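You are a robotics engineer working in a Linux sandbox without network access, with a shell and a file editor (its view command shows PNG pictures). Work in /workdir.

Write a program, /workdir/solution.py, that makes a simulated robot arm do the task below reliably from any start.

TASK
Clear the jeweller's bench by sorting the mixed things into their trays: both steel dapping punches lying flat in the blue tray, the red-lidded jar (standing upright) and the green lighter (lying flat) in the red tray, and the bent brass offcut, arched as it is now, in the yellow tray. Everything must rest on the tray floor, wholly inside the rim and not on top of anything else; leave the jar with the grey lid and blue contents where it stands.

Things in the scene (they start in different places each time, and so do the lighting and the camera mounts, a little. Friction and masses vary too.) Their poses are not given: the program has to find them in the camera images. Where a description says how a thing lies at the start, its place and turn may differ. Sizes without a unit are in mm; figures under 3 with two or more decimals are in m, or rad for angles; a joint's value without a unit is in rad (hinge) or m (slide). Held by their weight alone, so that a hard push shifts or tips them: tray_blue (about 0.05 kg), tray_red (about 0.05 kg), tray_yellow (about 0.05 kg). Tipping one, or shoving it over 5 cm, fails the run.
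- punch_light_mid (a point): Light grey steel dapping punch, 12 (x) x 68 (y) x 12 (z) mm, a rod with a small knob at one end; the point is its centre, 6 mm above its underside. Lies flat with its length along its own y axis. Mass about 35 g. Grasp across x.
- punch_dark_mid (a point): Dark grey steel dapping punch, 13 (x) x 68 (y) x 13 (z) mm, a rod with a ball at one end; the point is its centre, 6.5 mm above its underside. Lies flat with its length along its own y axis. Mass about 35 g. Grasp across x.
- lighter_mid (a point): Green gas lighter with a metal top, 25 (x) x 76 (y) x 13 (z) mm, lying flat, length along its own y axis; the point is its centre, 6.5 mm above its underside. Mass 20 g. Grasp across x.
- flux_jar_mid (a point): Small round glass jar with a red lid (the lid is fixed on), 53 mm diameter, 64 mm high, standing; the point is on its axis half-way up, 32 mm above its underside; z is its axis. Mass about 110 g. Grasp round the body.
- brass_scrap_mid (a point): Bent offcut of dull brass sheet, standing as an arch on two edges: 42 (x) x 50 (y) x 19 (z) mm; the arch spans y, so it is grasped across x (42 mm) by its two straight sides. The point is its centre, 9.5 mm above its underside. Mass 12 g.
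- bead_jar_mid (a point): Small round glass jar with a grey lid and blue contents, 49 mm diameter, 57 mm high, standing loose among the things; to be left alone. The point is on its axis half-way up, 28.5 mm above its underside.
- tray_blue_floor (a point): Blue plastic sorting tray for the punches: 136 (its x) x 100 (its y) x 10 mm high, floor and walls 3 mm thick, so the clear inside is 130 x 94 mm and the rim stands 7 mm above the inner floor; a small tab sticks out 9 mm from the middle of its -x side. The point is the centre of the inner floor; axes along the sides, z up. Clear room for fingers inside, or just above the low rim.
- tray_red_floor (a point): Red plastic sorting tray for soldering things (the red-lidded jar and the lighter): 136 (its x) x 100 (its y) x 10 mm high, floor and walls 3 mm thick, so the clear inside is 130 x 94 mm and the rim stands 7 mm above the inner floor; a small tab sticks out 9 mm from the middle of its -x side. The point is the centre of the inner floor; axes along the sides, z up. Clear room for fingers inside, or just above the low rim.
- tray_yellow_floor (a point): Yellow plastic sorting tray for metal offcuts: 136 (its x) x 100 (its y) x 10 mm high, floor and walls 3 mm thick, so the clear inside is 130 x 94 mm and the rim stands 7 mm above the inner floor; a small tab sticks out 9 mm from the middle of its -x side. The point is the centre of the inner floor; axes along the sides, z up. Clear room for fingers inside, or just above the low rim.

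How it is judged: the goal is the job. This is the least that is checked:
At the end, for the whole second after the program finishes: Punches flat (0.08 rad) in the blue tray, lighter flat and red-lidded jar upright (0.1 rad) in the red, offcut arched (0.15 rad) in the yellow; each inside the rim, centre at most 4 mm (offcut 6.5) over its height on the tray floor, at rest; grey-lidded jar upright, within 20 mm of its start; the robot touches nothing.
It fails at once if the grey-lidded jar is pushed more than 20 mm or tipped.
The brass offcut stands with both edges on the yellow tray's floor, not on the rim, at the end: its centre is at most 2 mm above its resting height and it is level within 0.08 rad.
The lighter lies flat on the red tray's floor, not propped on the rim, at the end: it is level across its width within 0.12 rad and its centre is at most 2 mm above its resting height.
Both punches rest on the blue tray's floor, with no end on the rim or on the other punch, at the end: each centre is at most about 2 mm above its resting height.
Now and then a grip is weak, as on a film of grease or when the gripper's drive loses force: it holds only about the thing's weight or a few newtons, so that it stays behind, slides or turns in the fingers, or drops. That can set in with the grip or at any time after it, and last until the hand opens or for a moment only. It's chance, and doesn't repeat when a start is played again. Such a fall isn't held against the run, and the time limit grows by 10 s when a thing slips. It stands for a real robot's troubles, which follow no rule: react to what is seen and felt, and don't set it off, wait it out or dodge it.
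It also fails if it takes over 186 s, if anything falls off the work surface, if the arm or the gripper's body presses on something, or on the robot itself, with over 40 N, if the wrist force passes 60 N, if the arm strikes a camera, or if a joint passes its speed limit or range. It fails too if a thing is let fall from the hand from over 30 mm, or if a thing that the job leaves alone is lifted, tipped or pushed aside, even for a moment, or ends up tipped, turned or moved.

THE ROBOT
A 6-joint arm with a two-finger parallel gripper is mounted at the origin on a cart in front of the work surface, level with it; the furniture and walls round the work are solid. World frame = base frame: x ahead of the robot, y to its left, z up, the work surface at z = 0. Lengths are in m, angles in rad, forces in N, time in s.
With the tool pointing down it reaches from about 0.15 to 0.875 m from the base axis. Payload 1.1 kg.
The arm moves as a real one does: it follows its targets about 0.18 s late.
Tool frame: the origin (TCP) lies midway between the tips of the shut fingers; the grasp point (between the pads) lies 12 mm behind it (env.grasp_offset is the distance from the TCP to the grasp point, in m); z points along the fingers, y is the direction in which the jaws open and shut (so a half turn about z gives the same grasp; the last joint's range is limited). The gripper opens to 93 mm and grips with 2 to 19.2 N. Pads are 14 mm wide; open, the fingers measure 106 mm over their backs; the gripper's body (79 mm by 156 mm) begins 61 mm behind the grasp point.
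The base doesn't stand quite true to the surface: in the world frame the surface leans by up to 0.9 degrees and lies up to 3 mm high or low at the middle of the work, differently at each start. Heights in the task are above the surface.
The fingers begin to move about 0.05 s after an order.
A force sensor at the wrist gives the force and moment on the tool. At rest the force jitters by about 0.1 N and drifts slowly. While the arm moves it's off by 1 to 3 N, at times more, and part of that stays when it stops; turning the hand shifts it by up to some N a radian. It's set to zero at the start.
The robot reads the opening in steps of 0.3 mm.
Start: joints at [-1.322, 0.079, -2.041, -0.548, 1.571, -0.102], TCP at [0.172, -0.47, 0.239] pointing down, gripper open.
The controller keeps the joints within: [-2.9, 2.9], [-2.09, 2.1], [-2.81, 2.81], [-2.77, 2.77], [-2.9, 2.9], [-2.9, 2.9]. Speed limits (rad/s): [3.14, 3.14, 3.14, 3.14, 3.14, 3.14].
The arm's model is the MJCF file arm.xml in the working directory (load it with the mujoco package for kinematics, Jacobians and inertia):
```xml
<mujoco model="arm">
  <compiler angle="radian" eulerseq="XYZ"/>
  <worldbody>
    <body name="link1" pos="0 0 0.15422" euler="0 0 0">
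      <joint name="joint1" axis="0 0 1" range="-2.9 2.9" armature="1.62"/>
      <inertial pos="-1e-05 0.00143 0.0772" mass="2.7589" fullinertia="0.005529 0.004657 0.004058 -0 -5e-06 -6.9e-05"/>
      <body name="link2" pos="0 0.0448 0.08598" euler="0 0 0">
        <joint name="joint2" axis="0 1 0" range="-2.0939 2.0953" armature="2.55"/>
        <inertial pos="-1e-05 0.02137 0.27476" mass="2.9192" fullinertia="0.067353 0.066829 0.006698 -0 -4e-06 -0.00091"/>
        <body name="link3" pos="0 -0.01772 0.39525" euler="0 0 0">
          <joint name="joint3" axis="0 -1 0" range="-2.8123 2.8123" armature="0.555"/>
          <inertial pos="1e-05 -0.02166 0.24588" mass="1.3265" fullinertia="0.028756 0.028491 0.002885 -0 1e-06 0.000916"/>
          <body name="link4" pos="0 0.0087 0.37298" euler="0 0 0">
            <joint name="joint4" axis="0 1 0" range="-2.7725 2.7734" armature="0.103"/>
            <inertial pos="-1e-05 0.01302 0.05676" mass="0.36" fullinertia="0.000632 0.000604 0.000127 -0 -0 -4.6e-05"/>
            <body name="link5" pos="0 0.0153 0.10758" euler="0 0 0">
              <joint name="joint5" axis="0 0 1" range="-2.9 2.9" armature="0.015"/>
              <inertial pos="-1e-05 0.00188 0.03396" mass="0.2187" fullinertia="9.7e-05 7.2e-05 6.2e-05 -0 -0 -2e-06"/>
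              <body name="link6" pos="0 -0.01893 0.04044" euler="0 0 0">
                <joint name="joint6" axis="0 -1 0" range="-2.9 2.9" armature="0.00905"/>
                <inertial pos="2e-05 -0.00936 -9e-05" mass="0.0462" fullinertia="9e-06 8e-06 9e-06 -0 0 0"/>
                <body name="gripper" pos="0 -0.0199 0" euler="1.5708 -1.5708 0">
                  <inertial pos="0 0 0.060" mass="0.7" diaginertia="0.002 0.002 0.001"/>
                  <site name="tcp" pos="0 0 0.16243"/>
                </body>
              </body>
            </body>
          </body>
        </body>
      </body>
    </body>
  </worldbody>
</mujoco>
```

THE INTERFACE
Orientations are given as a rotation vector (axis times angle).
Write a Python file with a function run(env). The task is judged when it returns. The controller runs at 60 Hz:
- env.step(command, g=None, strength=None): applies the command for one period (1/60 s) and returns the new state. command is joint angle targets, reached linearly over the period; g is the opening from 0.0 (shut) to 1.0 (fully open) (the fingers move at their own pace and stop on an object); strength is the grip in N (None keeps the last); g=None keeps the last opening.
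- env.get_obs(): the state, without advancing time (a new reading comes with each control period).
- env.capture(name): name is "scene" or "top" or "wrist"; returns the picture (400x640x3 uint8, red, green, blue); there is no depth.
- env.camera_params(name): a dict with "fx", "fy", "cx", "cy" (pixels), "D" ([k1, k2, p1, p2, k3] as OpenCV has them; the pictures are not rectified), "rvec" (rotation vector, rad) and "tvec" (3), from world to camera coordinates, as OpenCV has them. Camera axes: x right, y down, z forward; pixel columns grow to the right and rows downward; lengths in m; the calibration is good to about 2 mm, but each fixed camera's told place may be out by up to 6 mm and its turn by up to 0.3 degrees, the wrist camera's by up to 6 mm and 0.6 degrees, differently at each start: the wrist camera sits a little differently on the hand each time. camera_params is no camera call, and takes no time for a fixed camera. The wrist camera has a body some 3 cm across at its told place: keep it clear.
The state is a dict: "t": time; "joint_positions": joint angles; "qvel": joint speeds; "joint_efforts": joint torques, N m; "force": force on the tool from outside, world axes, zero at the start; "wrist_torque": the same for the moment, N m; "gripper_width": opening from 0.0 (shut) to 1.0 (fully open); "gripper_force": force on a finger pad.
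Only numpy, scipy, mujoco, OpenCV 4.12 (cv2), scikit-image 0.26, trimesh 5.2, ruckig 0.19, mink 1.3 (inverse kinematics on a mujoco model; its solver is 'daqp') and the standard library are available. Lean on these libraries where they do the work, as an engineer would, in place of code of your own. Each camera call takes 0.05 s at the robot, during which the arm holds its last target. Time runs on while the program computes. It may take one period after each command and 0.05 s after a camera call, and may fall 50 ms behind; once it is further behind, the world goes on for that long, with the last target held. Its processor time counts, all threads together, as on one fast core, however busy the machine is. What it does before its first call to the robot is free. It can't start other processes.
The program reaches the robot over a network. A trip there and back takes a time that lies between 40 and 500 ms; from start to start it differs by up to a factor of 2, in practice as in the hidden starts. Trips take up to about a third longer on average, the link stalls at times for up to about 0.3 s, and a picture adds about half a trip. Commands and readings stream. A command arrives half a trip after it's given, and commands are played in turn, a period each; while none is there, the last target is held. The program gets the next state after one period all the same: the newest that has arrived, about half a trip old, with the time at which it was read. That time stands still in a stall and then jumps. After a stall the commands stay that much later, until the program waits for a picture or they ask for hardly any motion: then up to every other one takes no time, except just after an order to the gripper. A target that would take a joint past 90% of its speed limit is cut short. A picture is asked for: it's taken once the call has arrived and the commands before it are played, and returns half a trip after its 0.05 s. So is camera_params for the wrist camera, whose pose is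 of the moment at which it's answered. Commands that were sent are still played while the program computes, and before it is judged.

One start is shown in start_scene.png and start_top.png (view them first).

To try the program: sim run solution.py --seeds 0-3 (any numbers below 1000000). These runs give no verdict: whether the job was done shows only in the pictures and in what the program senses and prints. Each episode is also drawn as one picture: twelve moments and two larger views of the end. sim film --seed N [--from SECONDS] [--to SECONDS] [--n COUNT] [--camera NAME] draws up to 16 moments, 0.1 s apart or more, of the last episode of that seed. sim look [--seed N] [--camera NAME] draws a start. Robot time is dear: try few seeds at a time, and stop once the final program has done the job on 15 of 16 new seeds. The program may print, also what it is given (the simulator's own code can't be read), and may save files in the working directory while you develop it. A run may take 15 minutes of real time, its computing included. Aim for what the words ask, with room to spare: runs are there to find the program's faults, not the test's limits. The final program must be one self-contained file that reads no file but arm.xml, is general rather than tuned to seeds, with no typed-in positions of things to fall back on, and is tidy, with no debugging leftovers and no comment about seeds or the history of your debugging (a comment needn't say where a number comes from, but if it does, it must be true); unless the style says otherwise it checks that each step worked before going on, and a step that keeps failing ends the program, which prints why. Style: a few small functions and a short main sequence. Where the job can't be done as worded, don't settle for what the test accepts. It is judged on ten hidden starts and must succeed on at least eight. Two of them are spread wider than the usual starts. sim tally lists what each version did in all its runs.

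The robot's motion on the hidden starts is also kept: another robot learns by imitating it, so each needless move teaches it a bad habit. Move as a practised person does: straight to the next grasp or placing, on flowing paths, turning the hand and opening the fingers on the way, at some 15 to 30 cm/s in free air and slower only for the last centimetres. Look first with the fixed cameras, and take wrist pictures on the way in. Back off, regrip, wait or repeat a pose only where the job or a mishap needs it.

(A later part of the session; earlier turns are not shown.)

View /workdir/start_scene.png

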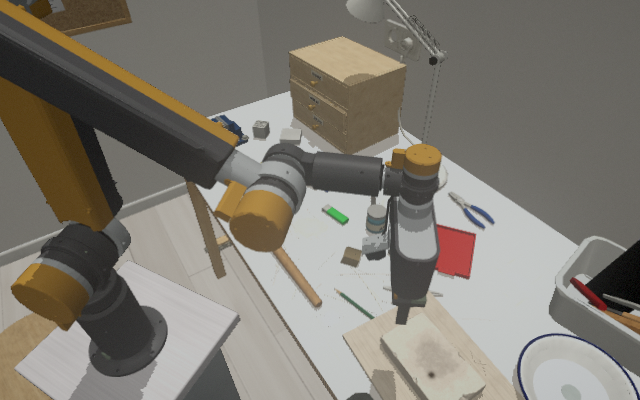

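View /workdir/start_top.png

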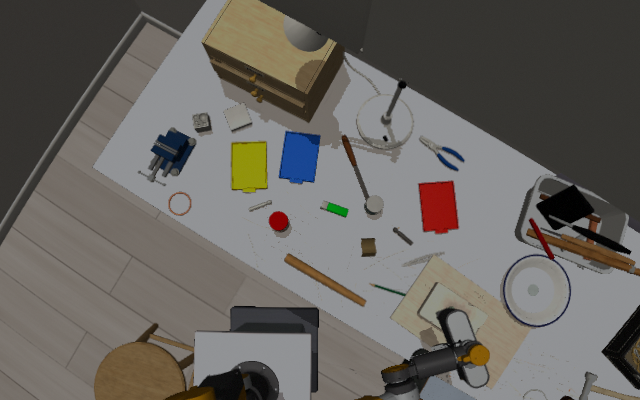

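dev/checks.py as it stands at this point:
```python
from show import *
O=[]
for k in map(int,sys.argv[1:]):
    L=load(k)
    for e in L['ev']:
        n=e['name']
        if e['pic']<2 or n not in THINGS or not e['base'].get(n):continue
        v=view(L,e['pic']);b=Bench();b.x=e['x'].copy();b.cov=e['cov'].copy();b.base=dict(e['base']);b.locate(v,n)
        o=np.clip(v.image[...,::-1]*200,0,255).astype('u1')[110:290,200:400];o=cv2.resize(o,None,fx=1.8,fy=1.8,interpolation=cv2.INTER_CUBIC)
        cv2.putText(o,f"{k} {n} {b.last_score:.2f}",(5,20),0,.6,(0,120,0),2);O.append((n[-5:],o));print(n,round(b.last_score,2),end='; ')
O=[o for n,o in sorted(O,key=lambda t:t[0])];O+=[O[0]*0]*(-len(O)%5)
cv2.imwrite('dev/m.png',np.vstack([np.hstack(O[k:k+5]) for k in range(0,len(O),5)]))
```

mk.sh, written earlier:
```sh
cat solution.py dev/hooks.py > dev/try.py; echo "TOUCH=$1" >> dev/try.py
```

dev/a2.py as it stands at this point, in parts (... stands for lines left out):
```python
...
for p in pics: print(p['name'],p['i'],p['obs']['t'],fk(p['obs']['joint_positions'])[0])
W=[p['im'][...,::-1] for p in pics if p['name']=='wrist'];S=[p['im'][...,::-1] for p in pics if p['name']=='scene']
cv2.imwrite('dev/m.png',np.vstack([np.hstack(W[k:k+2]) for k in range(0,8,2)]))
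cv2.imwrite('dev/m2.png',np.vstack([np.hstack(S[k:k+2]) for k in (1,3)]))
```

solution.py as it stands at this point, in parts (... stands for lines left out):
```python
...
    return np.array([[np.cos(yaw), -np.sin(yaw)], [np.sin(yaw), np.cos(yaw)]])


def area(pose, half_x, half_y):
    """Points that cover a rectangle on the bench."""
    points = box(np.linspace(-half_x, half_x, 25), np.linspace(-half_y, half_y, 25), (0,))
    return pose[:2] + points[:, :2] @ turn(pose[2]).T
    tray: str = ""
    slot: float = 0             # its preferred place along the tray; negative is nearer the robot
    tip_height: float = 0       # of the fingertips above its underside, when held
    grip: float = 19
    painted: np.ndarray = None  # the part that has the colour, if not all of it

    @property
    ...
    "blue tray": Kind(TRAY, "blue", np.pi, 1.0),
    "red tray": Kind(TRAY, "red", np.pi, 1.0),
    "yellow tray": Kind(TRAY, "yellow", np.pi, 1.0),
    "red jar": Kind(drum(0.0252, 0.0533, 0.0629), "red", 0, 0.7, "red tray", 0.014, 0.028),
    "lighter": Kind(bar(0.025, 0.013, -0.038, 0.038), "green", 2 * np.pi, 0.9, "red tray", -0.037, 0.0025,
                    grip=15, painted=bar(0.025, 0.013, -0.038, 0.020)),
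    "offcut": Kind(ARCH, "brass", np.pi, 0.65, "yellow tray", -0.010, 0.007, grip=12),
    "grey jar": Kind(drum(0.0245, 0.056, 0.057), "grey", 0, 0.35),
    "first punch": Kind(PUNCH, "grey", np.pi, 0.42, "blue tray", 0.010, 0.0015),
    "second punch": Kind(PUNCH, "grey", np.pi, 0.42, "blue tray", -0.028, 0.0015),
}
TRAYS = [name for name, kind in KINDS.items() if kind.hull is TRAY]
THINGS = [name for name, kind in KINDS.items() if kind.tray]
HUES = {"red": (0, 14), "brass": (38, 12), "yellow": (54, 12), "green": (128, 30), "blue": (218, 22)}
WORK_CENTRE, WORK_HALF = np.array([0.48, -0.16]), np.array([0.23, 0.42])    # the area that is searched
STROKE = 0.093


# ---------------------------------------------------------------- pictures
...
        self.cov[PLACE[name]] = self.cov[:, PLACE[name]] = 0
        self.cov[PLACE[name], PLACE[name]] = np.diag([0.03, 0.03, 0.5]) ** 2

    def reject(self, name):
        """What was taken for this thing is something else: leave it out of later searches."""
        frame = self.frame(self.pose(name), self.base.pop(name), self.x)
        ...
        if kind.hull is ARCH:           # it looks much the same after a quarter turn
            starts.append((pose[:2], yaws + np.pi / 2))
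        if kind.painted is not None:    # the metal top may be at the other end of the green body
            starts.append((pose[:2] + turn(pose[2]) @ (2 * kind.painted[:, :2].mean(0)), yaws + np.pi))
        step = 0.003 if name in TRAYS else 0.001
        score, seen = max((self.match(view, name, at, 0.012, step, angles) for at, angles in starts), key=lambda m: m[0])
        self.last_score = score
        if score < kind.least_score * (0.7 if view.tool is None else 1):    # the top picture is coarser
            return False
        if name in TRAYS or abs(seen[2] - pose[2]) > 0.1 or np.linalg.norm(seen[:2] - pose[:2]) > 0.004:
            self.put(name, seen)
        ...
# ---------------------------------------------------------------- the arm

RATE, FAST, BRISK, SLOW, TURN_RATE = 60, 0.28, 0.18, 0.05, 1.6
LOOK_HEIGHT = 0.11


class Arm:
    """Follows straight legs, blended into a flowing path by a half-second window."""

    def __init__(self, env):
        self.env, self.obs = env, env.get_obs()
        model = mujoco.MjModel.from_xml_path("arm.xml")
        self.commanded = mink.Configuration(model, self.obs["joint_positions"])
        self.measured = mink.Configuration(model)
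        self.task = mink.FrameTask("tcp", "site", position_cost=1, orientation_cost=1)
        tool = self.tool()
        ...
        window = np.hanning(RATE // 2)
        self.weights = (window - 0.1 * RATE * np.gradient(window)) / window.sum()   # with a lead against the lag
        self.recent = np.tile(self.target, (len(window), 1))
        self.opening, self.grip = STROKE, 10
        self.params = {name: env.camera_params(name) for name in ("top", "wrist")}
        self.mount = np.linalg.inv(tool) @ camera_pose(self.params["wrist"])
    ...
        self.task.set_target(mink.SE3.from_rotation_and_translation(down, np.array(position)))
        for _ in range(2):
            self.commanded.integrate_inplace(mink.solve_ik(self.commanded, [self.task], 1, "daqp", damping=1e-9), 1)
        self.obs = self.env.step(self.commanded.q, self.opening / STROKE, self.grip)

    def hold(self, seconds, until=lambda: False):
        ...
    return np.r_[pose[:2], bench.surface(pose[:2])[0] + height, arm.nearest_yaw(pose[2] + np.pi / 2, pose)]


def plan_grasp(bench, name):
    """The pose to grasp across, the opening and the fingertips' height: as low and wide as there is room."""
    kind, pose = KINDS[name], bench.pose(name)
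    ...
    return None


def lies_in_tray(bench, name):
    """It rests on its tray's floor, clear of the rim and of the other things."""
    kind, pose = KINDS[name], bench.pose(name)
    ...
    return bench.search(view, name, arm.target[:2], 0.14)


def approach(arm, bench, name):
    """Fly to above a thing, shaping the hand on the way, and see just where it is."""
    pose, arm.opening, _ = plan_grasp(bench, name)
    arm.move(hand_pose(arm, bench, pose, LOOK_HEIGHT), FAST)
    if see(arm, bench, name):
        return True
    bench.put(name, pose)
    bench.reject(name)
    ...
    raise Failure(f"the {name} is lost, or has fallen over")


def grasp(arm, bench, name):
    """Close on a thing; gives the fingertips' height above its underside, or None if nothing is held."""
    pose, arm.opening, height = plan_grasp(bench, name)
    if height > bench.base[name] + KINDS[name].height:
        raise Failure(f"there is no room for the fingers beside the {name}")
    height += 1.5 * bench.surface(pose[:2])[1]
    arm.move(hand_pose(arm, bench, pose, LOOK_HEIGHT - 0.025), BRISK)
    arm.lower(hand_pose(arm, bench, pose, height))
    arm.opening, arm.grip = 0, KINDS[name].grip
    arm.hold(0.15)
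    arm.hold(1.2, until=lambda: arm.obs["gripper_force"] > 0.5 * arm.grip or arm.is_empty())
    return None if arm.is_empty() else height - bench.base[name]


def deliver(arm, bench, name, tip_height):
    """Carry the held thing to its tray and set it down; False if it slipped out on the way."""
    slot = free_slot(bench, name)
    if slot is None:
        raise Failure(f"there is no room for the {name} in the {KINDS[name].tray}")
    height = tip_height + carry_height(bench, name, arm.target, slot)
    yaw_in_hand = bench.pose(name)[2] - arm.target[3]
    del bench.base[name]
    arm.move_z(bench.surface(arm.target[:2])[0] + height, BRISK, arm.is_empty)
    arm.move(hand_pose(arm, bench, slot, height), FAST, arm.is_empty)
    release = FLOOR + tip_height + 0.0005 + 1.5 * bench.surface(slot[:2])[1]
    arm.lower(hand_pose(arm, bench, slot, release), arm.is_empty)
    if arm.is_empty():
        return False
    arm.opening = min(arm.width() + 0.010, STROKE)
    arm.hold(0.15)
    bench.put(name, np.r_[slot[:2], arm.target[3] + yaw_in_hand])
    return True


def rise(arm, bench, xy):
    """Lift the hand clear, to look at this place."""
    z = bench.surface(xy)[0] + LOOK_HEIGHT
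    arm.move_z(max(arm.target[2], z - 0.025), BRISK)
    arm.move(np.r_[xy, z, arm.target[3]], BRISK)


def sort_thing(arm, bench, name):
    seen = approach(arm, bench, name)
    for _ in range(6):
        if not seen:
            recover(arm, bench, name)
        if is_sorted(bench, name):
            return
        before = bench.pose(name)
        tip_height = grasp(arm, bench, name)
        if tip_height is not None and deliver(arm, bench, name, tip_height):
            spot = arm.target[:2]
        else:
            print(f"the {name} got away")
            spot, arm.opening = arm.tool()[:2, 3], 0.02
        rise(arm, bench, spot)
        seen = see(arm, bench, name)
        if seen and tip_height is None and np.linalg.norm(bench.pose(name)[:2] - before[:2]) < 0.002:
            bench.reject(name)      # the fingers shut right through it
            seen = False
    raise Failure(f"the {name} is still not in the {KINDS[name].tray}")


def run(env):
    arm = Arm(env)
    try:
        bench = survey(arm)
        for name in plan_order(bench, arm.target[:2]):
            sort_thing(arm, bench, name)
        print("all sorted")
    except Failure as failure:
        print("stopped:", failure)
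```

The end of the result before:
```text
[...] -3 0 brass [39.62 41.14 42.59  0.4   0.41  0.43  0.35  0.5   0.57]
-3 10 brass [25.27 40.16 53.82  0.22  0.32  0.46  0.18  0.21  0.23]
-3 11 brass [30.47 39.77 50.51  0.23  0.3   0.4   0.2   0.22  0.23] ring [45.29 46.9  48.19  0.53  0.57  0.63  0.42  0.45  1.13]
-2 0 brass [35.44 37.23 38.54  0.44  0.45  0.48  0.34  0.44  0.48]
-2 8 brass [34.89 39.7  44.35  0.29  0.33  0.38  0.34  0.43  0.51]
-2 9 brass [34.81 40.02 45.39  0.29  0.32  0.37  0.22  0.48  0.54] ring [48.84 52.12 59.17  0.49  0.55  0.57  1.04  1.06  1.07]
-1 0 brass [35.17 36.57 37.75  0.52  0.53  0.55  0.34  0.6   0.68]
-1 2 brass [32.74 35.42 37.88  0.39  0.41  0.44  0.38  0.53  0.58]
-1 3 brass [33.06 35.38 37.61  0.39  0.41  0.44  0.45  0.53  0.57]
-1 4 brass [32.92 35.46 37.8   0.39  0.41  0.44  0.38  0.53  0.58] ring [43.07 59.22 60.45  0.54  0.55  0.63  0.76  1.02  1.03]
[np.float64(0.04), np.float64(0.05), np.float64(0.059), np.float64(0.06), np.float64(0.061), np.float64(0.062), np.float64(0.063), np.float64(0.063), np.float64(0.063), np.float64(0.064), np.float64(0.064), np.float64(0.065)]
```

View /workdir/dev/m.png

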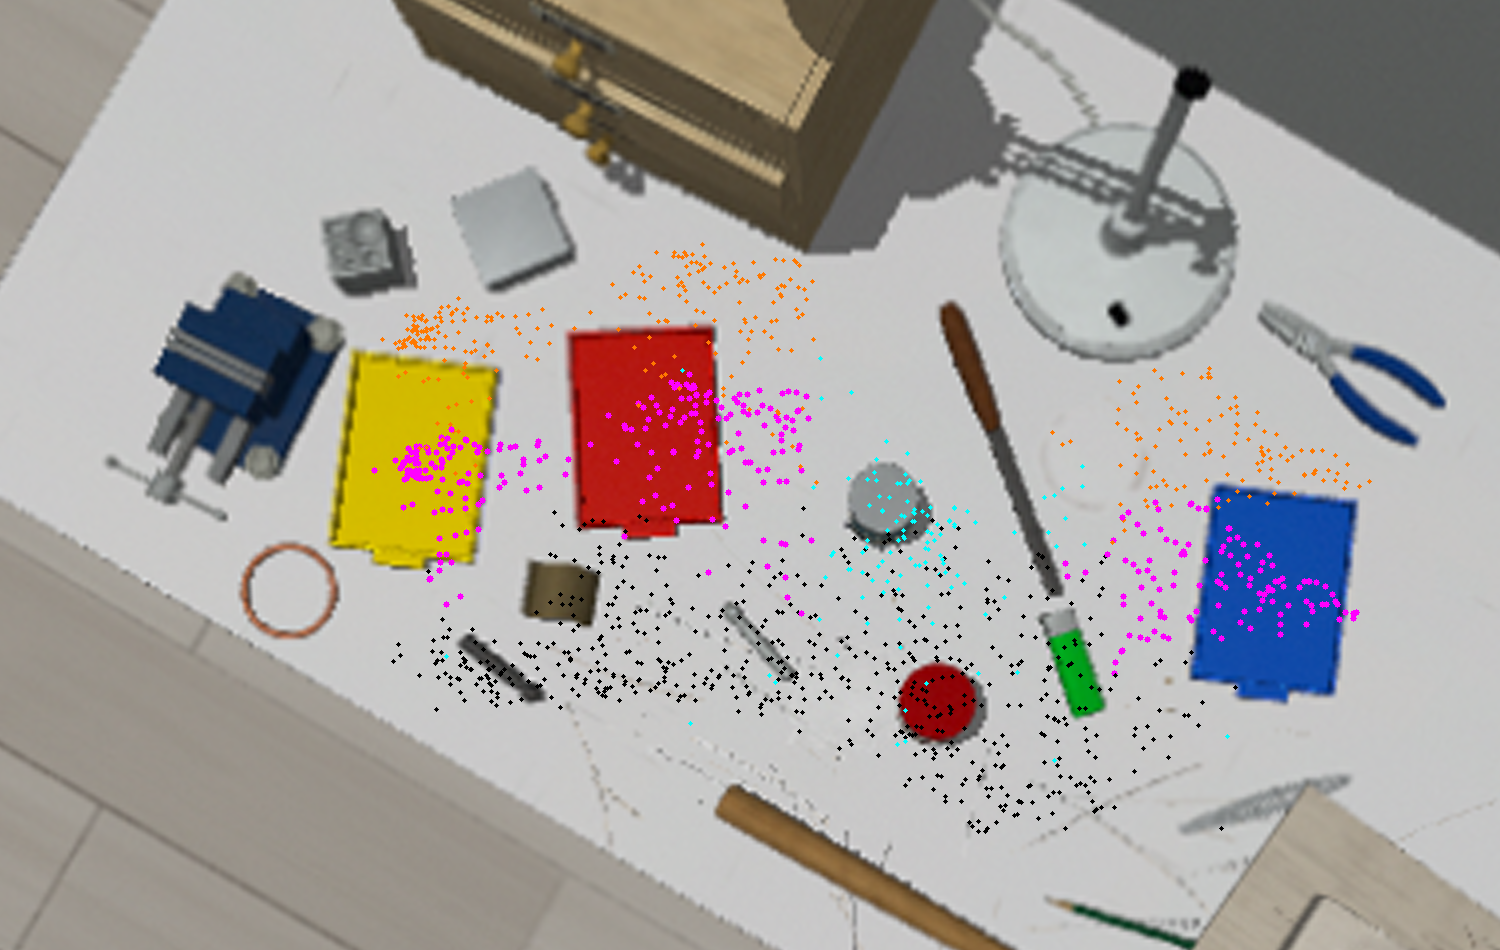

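```bash
cd /workdir; sim film --seed 5 --from 24.6 --to 27 --n 12 --camera wrist; python - <<'E'
s=open('solution.py').read()
def rep(a,b):
    global s
    assert s.count(a)==1,(a,s.count(a));s=s.replace(a,b)
rep('''def area(pose, half_x, half_y):
    """Points that cover a rectangle on the bench."""''','''def compose(pose, offset):
    """The pose that lies at an offset (x, y, yaw) in the frame of another."""
    return np.r_[pose[:2] + turn(pose[2]) @ offset[:2], pose[2] + offset[2]]


def area(pose, half_x, half_y):
    """Points that cover a rectangle on the bench."""''')
rep("    grip: float = 19\n","")
rep('"red", 0, 0.7, "red tray", 0.014,','"red", 0, 0.85, "red tray", 0.011,')
rep("grip=15, painted","painted");rep("-0.010, 0.007, grip=12","-0.018, 0.007")
rep('"blue tray", 0.010,','"blue tray", -0.002,');rep('"blue tray", -0.028,','"blue tray", -0.036,')
rep("STROKE = 0.093\n","STROKE, GRIP = 0.093, 11\n")
rep("self.opening, self.grip = STROKE, 10","self.opening = STROKE");rep("self.opening / STROKE, self.grip","self.opening / STROKE, GRIP")
rep('''        self.env, self.obs = env, env.get_obs()
        model = mujoco.MjModel.from_xml_path("arm.xml")
''','''        model = mujoco.MjModel.from_xml_path("arm.xml")
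        self.env, self.obs = env, env.get_obs()
''')
rep('''        if score < kind.least_score * (0.7 if view.tool is None else 1):    # the top picture is coarser
''','''        # The top camera only proposes, and in a tray there is little to mistake a thing for.
        if score < kind.least_score * (0.5 if view.tool is None else 0.7 if self.base[name] else 1):
''')
rep("starts.append((pose[:2] + turn(pose[2]) @ (2 * kind.painted[:, :2].mean(0)), yaws + np.pi))","starts.append((compose(pose, 2 * kind.painted.mean(0))[:2], yaws + np.pi))")
rep('''    def reject(self, name):''','''    def lose(self, name):
        """The thing is no longer where the map has it, and it may have knocked a tray."""
        self.base.pop(name, None)
        for tray in TRAYS:
            self.cov[PLACE[tray], PLACE[tray]] += np.diag([0.005, 0.005, 0.05]) ** 2

    def reject(self, name):''')
a=s.index("def plan_grasp");b=s.index("def lies_in_tray")
s=s[:a]+'''def finger_floor(bench, name, pose, opening):
    """The least height above the surface at which fingers, open across this pose, touch nothing else."""
    tips, backs = (np.vstack([area(compose(pose, [side * (opening + thick) / 2, 0, 0]), thick / 2 + 0.001, 0.008)
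                              for side in (-1, 1)]) for thick in (0.007, 0.018))
    return max(bench.highest(tips, name) + 0.0015, bench.highest(backs, name) - 0.02)


def plan_grasp(bench, name):
    """The best grasp that has room: its offset from the thing's pose, the opening, the fingertips' height."""
    kind, pose = KINDS[name], bench.pose(name)
    if not kind.period:     # held aslant, the hand's long body stays short of the furniture behind the trays
        offsets = [(0, 0, bench.pose(kind.tray)[2] - pose[2] + 1 + a) for a in (0, -0.5, 0.5, -1, 1, 1.57)]
    elif kind.hull is ARCH:
        offsets = [(0, 0, 0)]
    else:                   # beside a rim it can still be taken off its middle, or by its two ends
        offsets = [(0, y, 0) for y in (0, -0.012, 0.012, -0.02, 0.02)] + [(x, 0, np.pi / 2) for x in (0, -0.004, 0.004)]
    wanted, options = bench.base[name] + kind.tip_height, []
    for offset, slack in itertools.product(offsets, (0.009, 0.006, 0.004)):
        opening = min(2 * (kind.half[int(offset[2] == np.pi / 2)] + slack), STROKE)
        height = max(wanted, finger_floor(bench, name, compose(pose, offset), opening))
        options.append((offset, opening, height))
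        if height == wanted:
            break
    return min(options, key=lambda option: option[2])


def free_slot(bench, name):
    """A pose across its tray with room for the thing and the fingers, or None."""
    kind, tray = KINDS[name], bench.pose(KINDS[name].tray)
    room = 0.014 if kind.period else 0.005
    for x in sorted(kind.slot + 0.003 * np.arange(-30, 31), key=lambda x: abs(x - kind.slot)):
        pose = compose(tray, [x * np.sign(np.cos(tray[2])), 0, 0])
        if bench.highest(area(pose, kind.half[0] + room, kind.half[1] + 0.003), name) == FLOOR:
            return pose
    return None


'''+s[b:]
a=s.index("def approach");b=s.index("    if see(arm, bench, name):\n        return True")
s=s[:a]+'''def approach(arm, bench, name):
    """Fly to above a thing, shaping the hand on the way, and see just where it is."""
    pose = bench.pose(name)
    offset, arm.opening, _ = plan_grasp(bench, name)
    arm.move(hand_pose(arm, bench, compose(pose, offset), LOOK_HEIGHT), FAST)
'''+s[b:]
a=s.index("def grasp");b=s.index("def run")
s=s[:a]+'''def grasp(arm, bench, name):
    """Close on a thing; gives the fingertips' height above its underside, or None if nothing is held."""
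    offset, arm.opening, height = plan_grasp(bench, name)
    if height > bench.base[name] + KINDS[name].height:
        raise Failure(f"there is no room for the fingers beside the {name}")
    pose = compose(bench.pose(name), offset)
    height += 1.5 * bench.surface(pose[:2])[1]
    arm.move(hand_pose(arm, bench, pose, LOOK_HEIGHT - 0.025), BRISK)
    arm.lower(hand_pose(arm, bench, pose, height))
    arm.opening = 0
    arm.hold(0.2)
    arm.hold(1.2, until=lambda: arm.obs["gripper_force"] > 0.1 or arm.is_empty())
    return None if arm.is_empty() else height - bench.base[name]


def deliver(arm, bench, name, tip_height):
    """Carry the held thing to its tray and set it down; False if it slipped out on the way."""
    slot, taken = free_slot(bench, name), bench.pose(name)
    if slot is None:
        raise Failure(f"there is no room for the {name} in the {KINDS[name].tray}")
    hold = np.r_[(arm.target[:2] - taken[:2]) @ turn(taken[2]), arm.target[3] - np.pi / 2 - taken[2]]
    if not KINDS[name].period:
        hold[2] = ASLANT
    hand = hand_pose(arm, bench, compose(slot, hold), 0)
    slot[2] = hand[3] - np.pi / 2 - hold[2]     # the hand's nearer half turn decides which way round it lies
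    pose = compose(slot, hold)
    carry = tip_height + carry_height(bench, name, arm.target, slot)
    release = max(FLOOR + tip_height + 0.0005, finger_floor(bench, name, pose, arm.width() + RELEASE))
    del bench.base[name]
    arm.move_z(bench.surface(arm.target[:2])[0] + carry, BRISK, arm.is_empty)
    arm.move(hand_pose(arm, bench, pose, carry), FAST, arm.is_empty)
    arm.lower(hand_pose(arm, bench, pose, release + 1.5 * bench.surface(pose[:2])[1]), arm.is_empty)
    if arm.is_empty():
        return False
    arm.opening = min(arm.width() + RELEASE, STROKE)
    arm.hold(0.15)
    bench.put(name, slot)
    return True


def rise(arm, bench, xy):
    """Lift the hand clear, to look at this place."""
    z = bench.surface(xy)[0] + LOOK_HEIGHT
    arm.move_z(max(arm.target[2], z - 0.025), BRISK)
    arm.move(np.r_[xy, z, arm.target[3]], BRISK)


def sort_thing(arm, bench, name):
    """Move a thing until it is seen to lie in its tray."""
    seen = approach(arm, bench, name)
    for _ in range(6):
        if not seen:
            recover(arm, bench, name)
        if is_sorted(bench, name):
            return
        before = bench.pose(name)
        tip_height = grasp(arm, bench, name)
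        if tip_height is not None and deliver(arm, bench, name, tip_height):
            rise(arm, bench, arm.target[:2])
        else:
            print(f"the {name} got away")
            bench.lose(name)
            rise(arm, bench, arm.tool()[:2, 3])
        seen = see(arm, bench, name)
        if seen and tip_height is None and np.linalg.norm(bench.pose(name)[:2] - before[:2]) < 0.003:
            bench.reject(name)      # the fingers shut right through it
            seen = False
    if not (seen and is_sorted(bench, name)):
        raise Failure(f"the {name} is still not in the {KINDS[name].tray}")


'''+s[b:]
rep("    if not kind.period:     # held aslant, the hand's long body stays short of the furniture behind the trays\n","    if not kind.period:\n")
rep("- pose[2] + 1 + a)","- pose[2] + ASLANT + a)")
rep("LOOK_HEIGHT = 0.11\n","""LOOK_HEIGHT = 0.11      # of the fingertips, for wrist pictures and between things
RELEASE = 0.010         # how much the fingers open to let go
ASLANT = 1.0            # the jaws' turn to the tray for the jar: the hand's long body then reaches less far behind it
""")
open('solution.py','w').write(s)
E
sh dev/mk.sh 0; time sim run dev/try.py --seeds 76,27,18,44
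```

```text
picture: /workdir/pics/part_0_5.png
seed 76: ran (43.2 s, 1.18 s of it while the program computed)
  peaks (forces smoothed over 0.04 s; joint_speed as a share of its limit): {'wrist_N': 1.96, 'joint_speed': 0.61}
  printed:
       3.4 locate grey jar False -0.00 d=[0. 0. 0.] at [ 0.57  -0.311 -0.003]
       3.4 locate lighter True 1.61 d=[ 0.8 -0.   0. ] at [ 0.383 -0.32   5.189]
       5.1 grasp lighter h=4.9 w=23.7 f=10.9 F=[0.9 1.3 1.3] z=[1.1 1.6]
       8.0 deliver lighter True w=23.7..23.7 f=11.0..11.0 F=[1.5 2.5 1.7]
       9.5 locate grey jar False 0.00 d=[0. 0. 0.] at [ 0.569 -0.311 -0.002]
       9.5 locate lighter True 1.63 d=[0. 0. 0.] at [ 0.566 -0.054  6.343]
      11.4 locate grey jar False 0.07 d=[0. 0. 0.] at [ 0.569 -0.311 -0.003]
      11.4 locate red jar True 1.79 d=[0. 0. 0.] at [ 0.424 -0.228 -0.007]
      13.1 grasp red jar h=29.0 w=50.2 f=1.2 F=[0.8 1.1 1.5] z=[1.8 0.7]
      15.7 deliver red jar True w=49.6..49.6 f=11.0..11.0 F=[2.2 1.2 3. ]
      17.2 locate grey jar False 0.20 d=[0. 0. 0.] at [ 0.569 -0.311 -0.003]
      17.2 locate red jar True 1.05 d=[ 0.  1. -0.] at [ 0.613 -0.05  -3.084]
      19.1 locate grey jar True 0.37 d=[-1.7  0.8  0. ] at [ 0.568 -0.31  -0.002]
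      19.1 locate offcut True 1.45 d=[-1.6  0.8  0. ] at [ 0.444 -0.133  2.507]
      20.8 grasp offcut h=7.9 w=37.6 f=11.0 F=[1.5 1.6 1.4] z=[1.5 0.6]
      22.9 deliver offcut True w=37.6..37.6 f=10.9..10.9 F=[1.5 1.9 1.4]
      24.4 locate offcut True 1.17 d=[ 2. -0. -0.] at [0.532 0.086 3.056]
      26.4 locate first punch True 0.70 d=[ 0.8  0.  -0. ] at [ 0.451 -0.004  1.631]
      28.1 grasp first punch h=2.4 w=11.7 f=10.9 F=[1.2 1.4 1.3] z=[0.7 0.6]
      31.2 deliver first punch True w=11.7..11.7 f=10.9..10.9 F=[2.1 1.7 2. ]
      32.8 locate first punch True 0.56 d=[-0.  3. -0.] at [ 0.487 -0.518  0.067]
      35.0 locate second punch False 0.21 d=[0. 0. 0.] at [ 0.53  -0.306  1.865]
      35.0 locate second punch True 0.55 d=[-2.  -1.  -3.4] at [ 0.511 -0.202  0.991]
      37.3 grasp second punch h=2.3 w=10.5 f=11.0 F=[1.9 2.2 1.5] z=[1.5 0.5]
      40.1 deliver second punch True w=10.5..10.5 f=11.0..11.0 F=[1.4 1.8 1.9]
      41.7 locate second punch True 0.53 d=[ 1. -2.  0.] at [ 0.455 -0.525  0.069]
    all sorted
    done 41.7 [ 2.5  1.  -0.9 -1.3  3.4  2.   2.5 -1.5  1.9  6.9  4.1 -4.6  1.2  3.  -4.2]
seed 27: ran (45.04 s, 1.27 s of it while the program computed)
  peaks (forces smoothed over 0.04 s; joint_speed as a share of its limit): {'wrist_N': 1.75, 'joint_speed': 0.52}
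  printed:
       4.0 locate grey jar False 0.22 d=[0. 0. 0.] at [ 0.552 -0.214  0.   ]
       4.0 locate lighter True 1.62 d=[-0.8  0.  -0. ] at [ 0.48  -0.016  5.83 ]
       5.7 grasp lighter h=4.2 w=24.0 f=10.9 F=[1.  0.9 2. ] z=[1.4 1.1]
       7.8 deliver lighter True w=24.0..24.0 f=10.9..10.9 F=[2.2 1.5 1.6]
       9.3 locate grey jar False 0.19 d=[0. 0. 0.] at [ 0.552 -0.214 -0.   ]
       9.3 locate lighter True 1.59 d=[0. 0. 0.] at [ 0.606 -0.065  6.208]
      11.2 locate grey jar True 0.55 d=[-1.8 -1.7 -0. ] at [ 0.549 -0.215 -0.001]
      11.2 locate red jar True 1.79 d=[0. 0. 0.] at [ 0.445 -0.257 -0.002]
      12.7 grasp red jar h=28.7 w=52.3 f=0.8 F=[2.1 2.6 1.1] z=[-0.   0.5]
      15.3 deliver red jar True w=51.4..51.4 f=11.0..11.0 F=[1.5 1.4 2.5]
      16.7 locate red jar True 0.98 d=[1. 1. 0.] at [ 0.654 -0.066 -3.218]
      18.5 locate first punch True 0.75 d=[0.8 0.  2.8] at [ 0.435 -0.176  1.212]
      20.2 grasp first punch h=2.2 w=12.9 f=0.2 F=[1.4 0.9 1.6] z=[0.8 0.4]
      22.6 deliver first punch True w=11.7..11.7 f=11.0..11.0 F=[1.9 1.5 1.6]
      24.0 locate first punch True 0.66 d=[-0.  1. -0.] at [ 0.586  0.117 -0.045]
      25.6 locate offcut True 1.41 d=[-0.8 -0.  -0. ] at [0.436 0.075 0.118]
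      27.2 grasp offcut h=7.8 w=37.6 f=11.0 F=[1.  0.8 1. ] z=[2.8 0.5]
      30.2 deliver offcut True w=37.6..37.6 f=11.0..11.0 F=[1.7 1.9 1.8]
      31.7 locate offcut True 0.75 d=[-1.  0. -0.] at [ 0.468 -0.415 -0.078]
      33.0 locate second punch False 0.18 d=[0. 0. 0.] at [ 0.344 -0.436  0.231]
      33.0 locate second punch False 0.35 d=[0. 0. 0.] at [ 0.352 -0.453  0.35 ]
    looking for the second punch
      37.1 locate second punch False 0.26 d=[0. 0. 0.] at [ 0.516 -0.307  2.275]
      37.1 locate second punch True 0.47 d=[ 1.  -1.   3.4] at [ 0.519 -0.318  1.985]
      38.9 grasp second punch h=1.9 w=10.8 f=11.0 F=[1.2 1.  0.8] z=[0.1 0.3]
      42.1 deliver second punch True w=10.8..10.8 f=10.9..10.9 F=[2.4 2.2 1.8]
      43.6 locate second punch True 0.66 d=[-0.   2.  -3.4] at [0.552 0.12  3.037]
    all sorted
    done 43.6 [-0.8  2.1  1.4 -1.7 -1.2  2.2 -3.4 -0.2 -0.4 -3.9 -1.4 -3.3  1.3  5.5  8.9]
seed 18: ran (38.83 s, 1.1 s of it while the program computed)
  peaks (forces smoothed over 0.04 s; joint_speed as a share of its limit): {'wrist_N': 1.58, 'joint_speed': 0.57}
  printed:
       3.7 locate grey jar True 0.45 d=[ 0.9 -0.9  0. ] at [ 0.572 -0.15   0.001]
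       3.7 locate offcut True 1.26 d=[-0.  -0.8 -2.8] at [ 0.502 -0.205  1.581]
       5.4 grasp offcut h=7.7 w=37.9 f=10.9 F=[1.  0.9 1.4] z=[1.  0.5]
       8.3 deliver offcut True w=37.6..37.6 f=10.8..10.8 F=[1.9 2.4 2.2]
       9.7 locate offcut True 0.93 d=[-2.  0. -0.] at [0.558 0.135 0.054]
      11.4 locate lighter True 1.58 d=[0. 0. 0.] at [ 0.438 -0.028 -0.057]
      13.1 grasp lighter h=3.4 w=23.7 f=10.8 F=[0.8 0.8 1.5] z=[1.5 0.6]
      14.8 deliver lighter True w=23.7..24.0 f=2.1..11.0 F=[1.9 1.8 1.5]
      16.3 locate lighter True 1.64 d=[-0.  1.  0.] at [ 0.594 -0.027  0.042]
      17.7 locate first punch True 0.76 d=[0.  0.8 0. ] at [0.491 0.021 0.467]
      19.4 grasp first punch h=2.2 w=11.7 f=11.0 F=[0.9 1.1 1.6] z=[1.8 0.5]
      22.3 deliver first punch True w=11.7..11.7 f=11.0..11.0 F=[2.4 2.  2.4]
      23.8 locate first punch True 0.51 d=[-0.  1.  0.] at [ 0.513 -0.336  0.115]
      25.3 locate second punch True 0.54 d=[ 1.6 -1.6  0. ] at [ 0.353 -0.35   0.642]
      27.0 grasp second punch h=2.1 w=10.8 f=11.0 F=[1.3 1.3 1.2] z=[-0.3  0.4]
      28.7 deliver second punch True w=10.8..10.8 f=11.0..11.0 F=[1.3 1.5 1.9]
      30.2 locate second punch True 0.55 d=[-0.  2. -0.] at [ 0.479 -0.339  0.114]
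      31.7 locate red jar True 1.77 d=[0. 0. 0.] at [ 0.387 -0.219 -0.005]
      33.2 grasp red jar h=28.5 w=52.3 f=0.8 F=[0.8 0.9 1.9] z=[0.3 0.4]
      36.0 deliver red jar True w=51.1..51.1 f=11.0..11.0 F=[1.5 1.5 2.8]
      37.4 locate red jar True 1.08 d=[ 0.  1. -0.] at [ 0.642 -0.025 -3.1  ]
    all sorted
    done 37.3667 [ 1.9  0.9 -2.5 -1.   2.5 -0.8 -1.8 -4.9  4.4 -0.4  4.9 -9.   1.2  7.6  3. ]
seed 44: ran (41.16 s, 1.16 s of it while the program computed)
  peaks (forces smoothed over 0.04 s; joint_speed as a share of its limit): {'wrist_N': 6.22, 'joint_speed': 0.56}
  printed:
       4.1 locate grey jar False 0.00 d=[0. 0. 0.] at [ 0.479 -0.19  -0.003]
       4.1 locate lighter True 1.67 d=[0.  0.8 0. ] at [0.438 0.048 0.818]
       5.8 grasp lighter h=4.0 w=23.7 f=11.0 F=[1.2 1.3 1.2] z=[-4.2  1. ]
       8.0 deliver lighter True w=23.7..23.7 f=11.0..11.0 F=[2.  1.8 1.4]
       9.5 locate grey jar False 0.00 d=[0. 0. 0.] at [ 0.479 -0.19  -0.003]
       9.5 locate lighter True 1.67 d=[0. 0. 0.] at [ 0.548  0.092 -0.042]
      11.9 locate grey jar False -0.00 d=[0. 0. 0.] at [ 0.479 -0.19  -0.003]
      11.9 locate first punch True 0.59 d=[-0.   0.8  0. ] at [ 0.508 -0.018  2.39 ]
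      13.6 grasp first punch h=2.2 w=11.7 f=11.8 F=[1.  1.  1.3] z=[-3.9  0.5]
      15.8 deliver first punch True w=11.7..11.7 f=11.0..11.0 F=[1.8 1.3 2.1]
      17.3 locate grey jar False 0.23 d=[0. 0. 0.] at [ 0.479 -0.189 -0.004]
      17.3 locate first punch True 0.57 d=[ 0. -2.  0.] at [ 0.634 -0.085  3.252]
      19.0 locate grey jar False -0.00 d=[0. 0. 0.] at [ 0.479 -0.189 -0.003]
      19.0 locate second punch True 0.62 d=[-0.8  0.   0. ] at [ 0.441 -0.076  0.173]
      20.6 grasp second punch h=2.3 w=10.8 f=3.4 F=[1.1 1.3 1.2] z=[-3.4  0.5]
      22.9 deliver second punch True w=10.2..10.8 f=2.9..11.0 F=[1.7 1.8 5.7]
      24.4 locate grey jar False 0.14 d=[0. 0. 0.] at [ 0.479 -0.189 -0.003]
      24.4 locate second punch True 0.56 d=[ 2. -3.  0.] at [ 0.602 -0.09   0.111]
      26.2 locate grey jar True 0.36 d=[7. 0. 0.] at [ 0.486 -0.19  -0.003]
      26.2 locate offcut True 1.46 d=[-0.8  0.   2.8] at [ 0.451 -0.295  2.147]
      27.9 grasp offcut h=7.6 w=37.9 f=12.7 F=[0.8 1.4 1.4] z=[-0.4  0.4]
      30.4 deliver offcut True w=37.6..37.6 f=11.0..11.0 F=[1.9 1.6 2.1]
      31.9 locate offcut True 1.05 d=[-3. -3. 93.] at [ 0.48  -0.465  1.608]
      33.6 locate red jar True 1.76 d=[0. 0. 0.] at [ 0.346 -0.295 -0.004]
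      35.1 grasp red jar h=28.6 w=50.5 f=8.6 F=[1.1 1.1 0.9] z=[-1.1  0.4]
      38.4 deliver red jar True w=50.5..50.5 f=11.0..11.0 F=[1.8 1.9 3.1]
      39.7 locate red jar True 1.02 d=[0. 0. 0.] at [ 0.596  0.091 -3.182]
    all sorted
    done 39.7083 [ -0.    2.7   0.6  -2.6   0.2   1.6   3.8  -1.1   4.5   8.2   0.5  -4.9  -2.5   3.  -12.5]
seed 18 drawn, picture: /workdir/pics/film_12_18.png
seed 27 drawn, picture: /workdir/pics/film_12_27.png
seed 44 drawn, picture: /workdir/pics/film_12_44.png
seed 76 drawn, picture: /workdir/pics/film_12_76.png
4 run

real	2m51.281s
user	0m0.093s
sys	0m0.028s
```

View /workdir/pics/part_0_5.png

```bash
cd /workdir; cat > dev/ends.py <<'E'
import sys,cv2,numpy as np
O=[]
for f in sys.argv[1:]:
    im=cv2.imread(f);o=cv2.resize(im[790:970,730:1050],None,fx=2.8,fy=2.8,interpolation=cv2.INTER_CUBIC);cv2.putText(o,f[5:-4],(5,490),0,.8,(0,0,255),2);O.append(o)
O+=[O[0]*0]*(len(O)%2)
cv2.imwrite('dev/m2.png',np.vstack([np.hstack(O[k:k+2]) for k in range(0,len(O),2)]))
E
python dev/ends.py pics/film_12_*; python dev/checks.py -4 -3 -2 -1
```

View /workdir/dev/m2.png

View /workdir/dev/m.png

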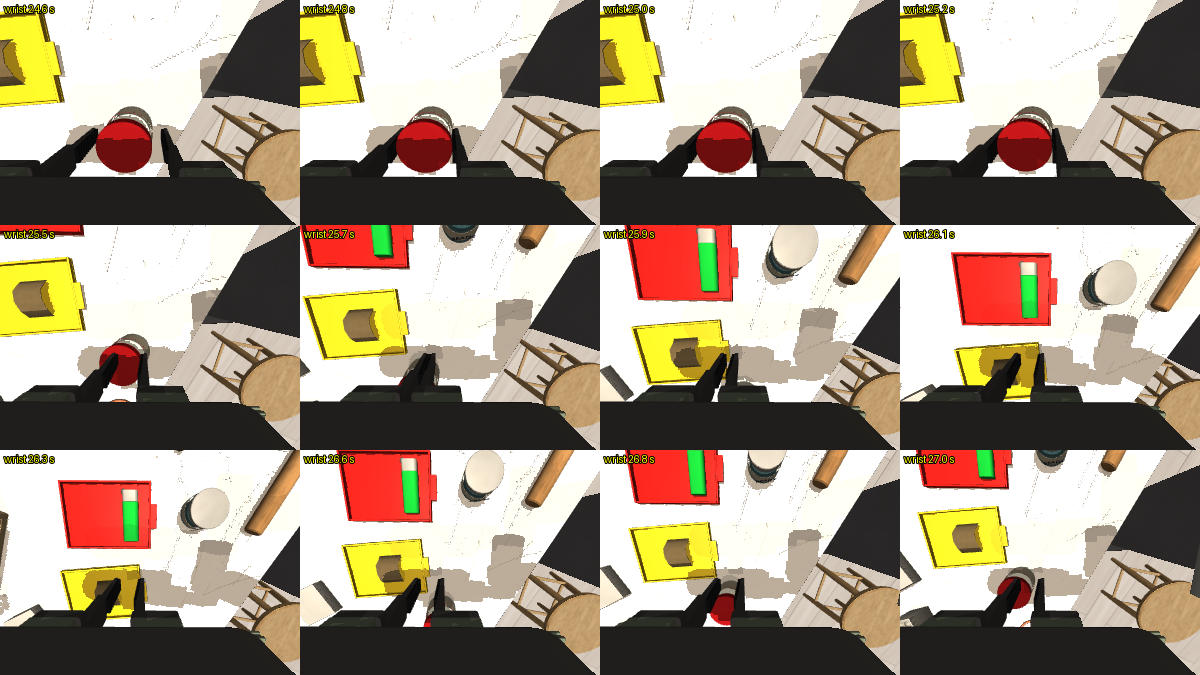

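```text
offcut 0.94; lighter 1.64; first punch 0.51; second punch 0.55; red jar 1.08; lighter 1.67; first punch 0.57; second punch 0.56; offcut 1.04; red jar 1.02; lighter 1.63; red jar 1.05; offcut 1.17; first punch 0.56; second punch 0.53; lighter 1.59; red jar 0.98; first punch 0.65; offcut 0.74; second punch 0.66;
```

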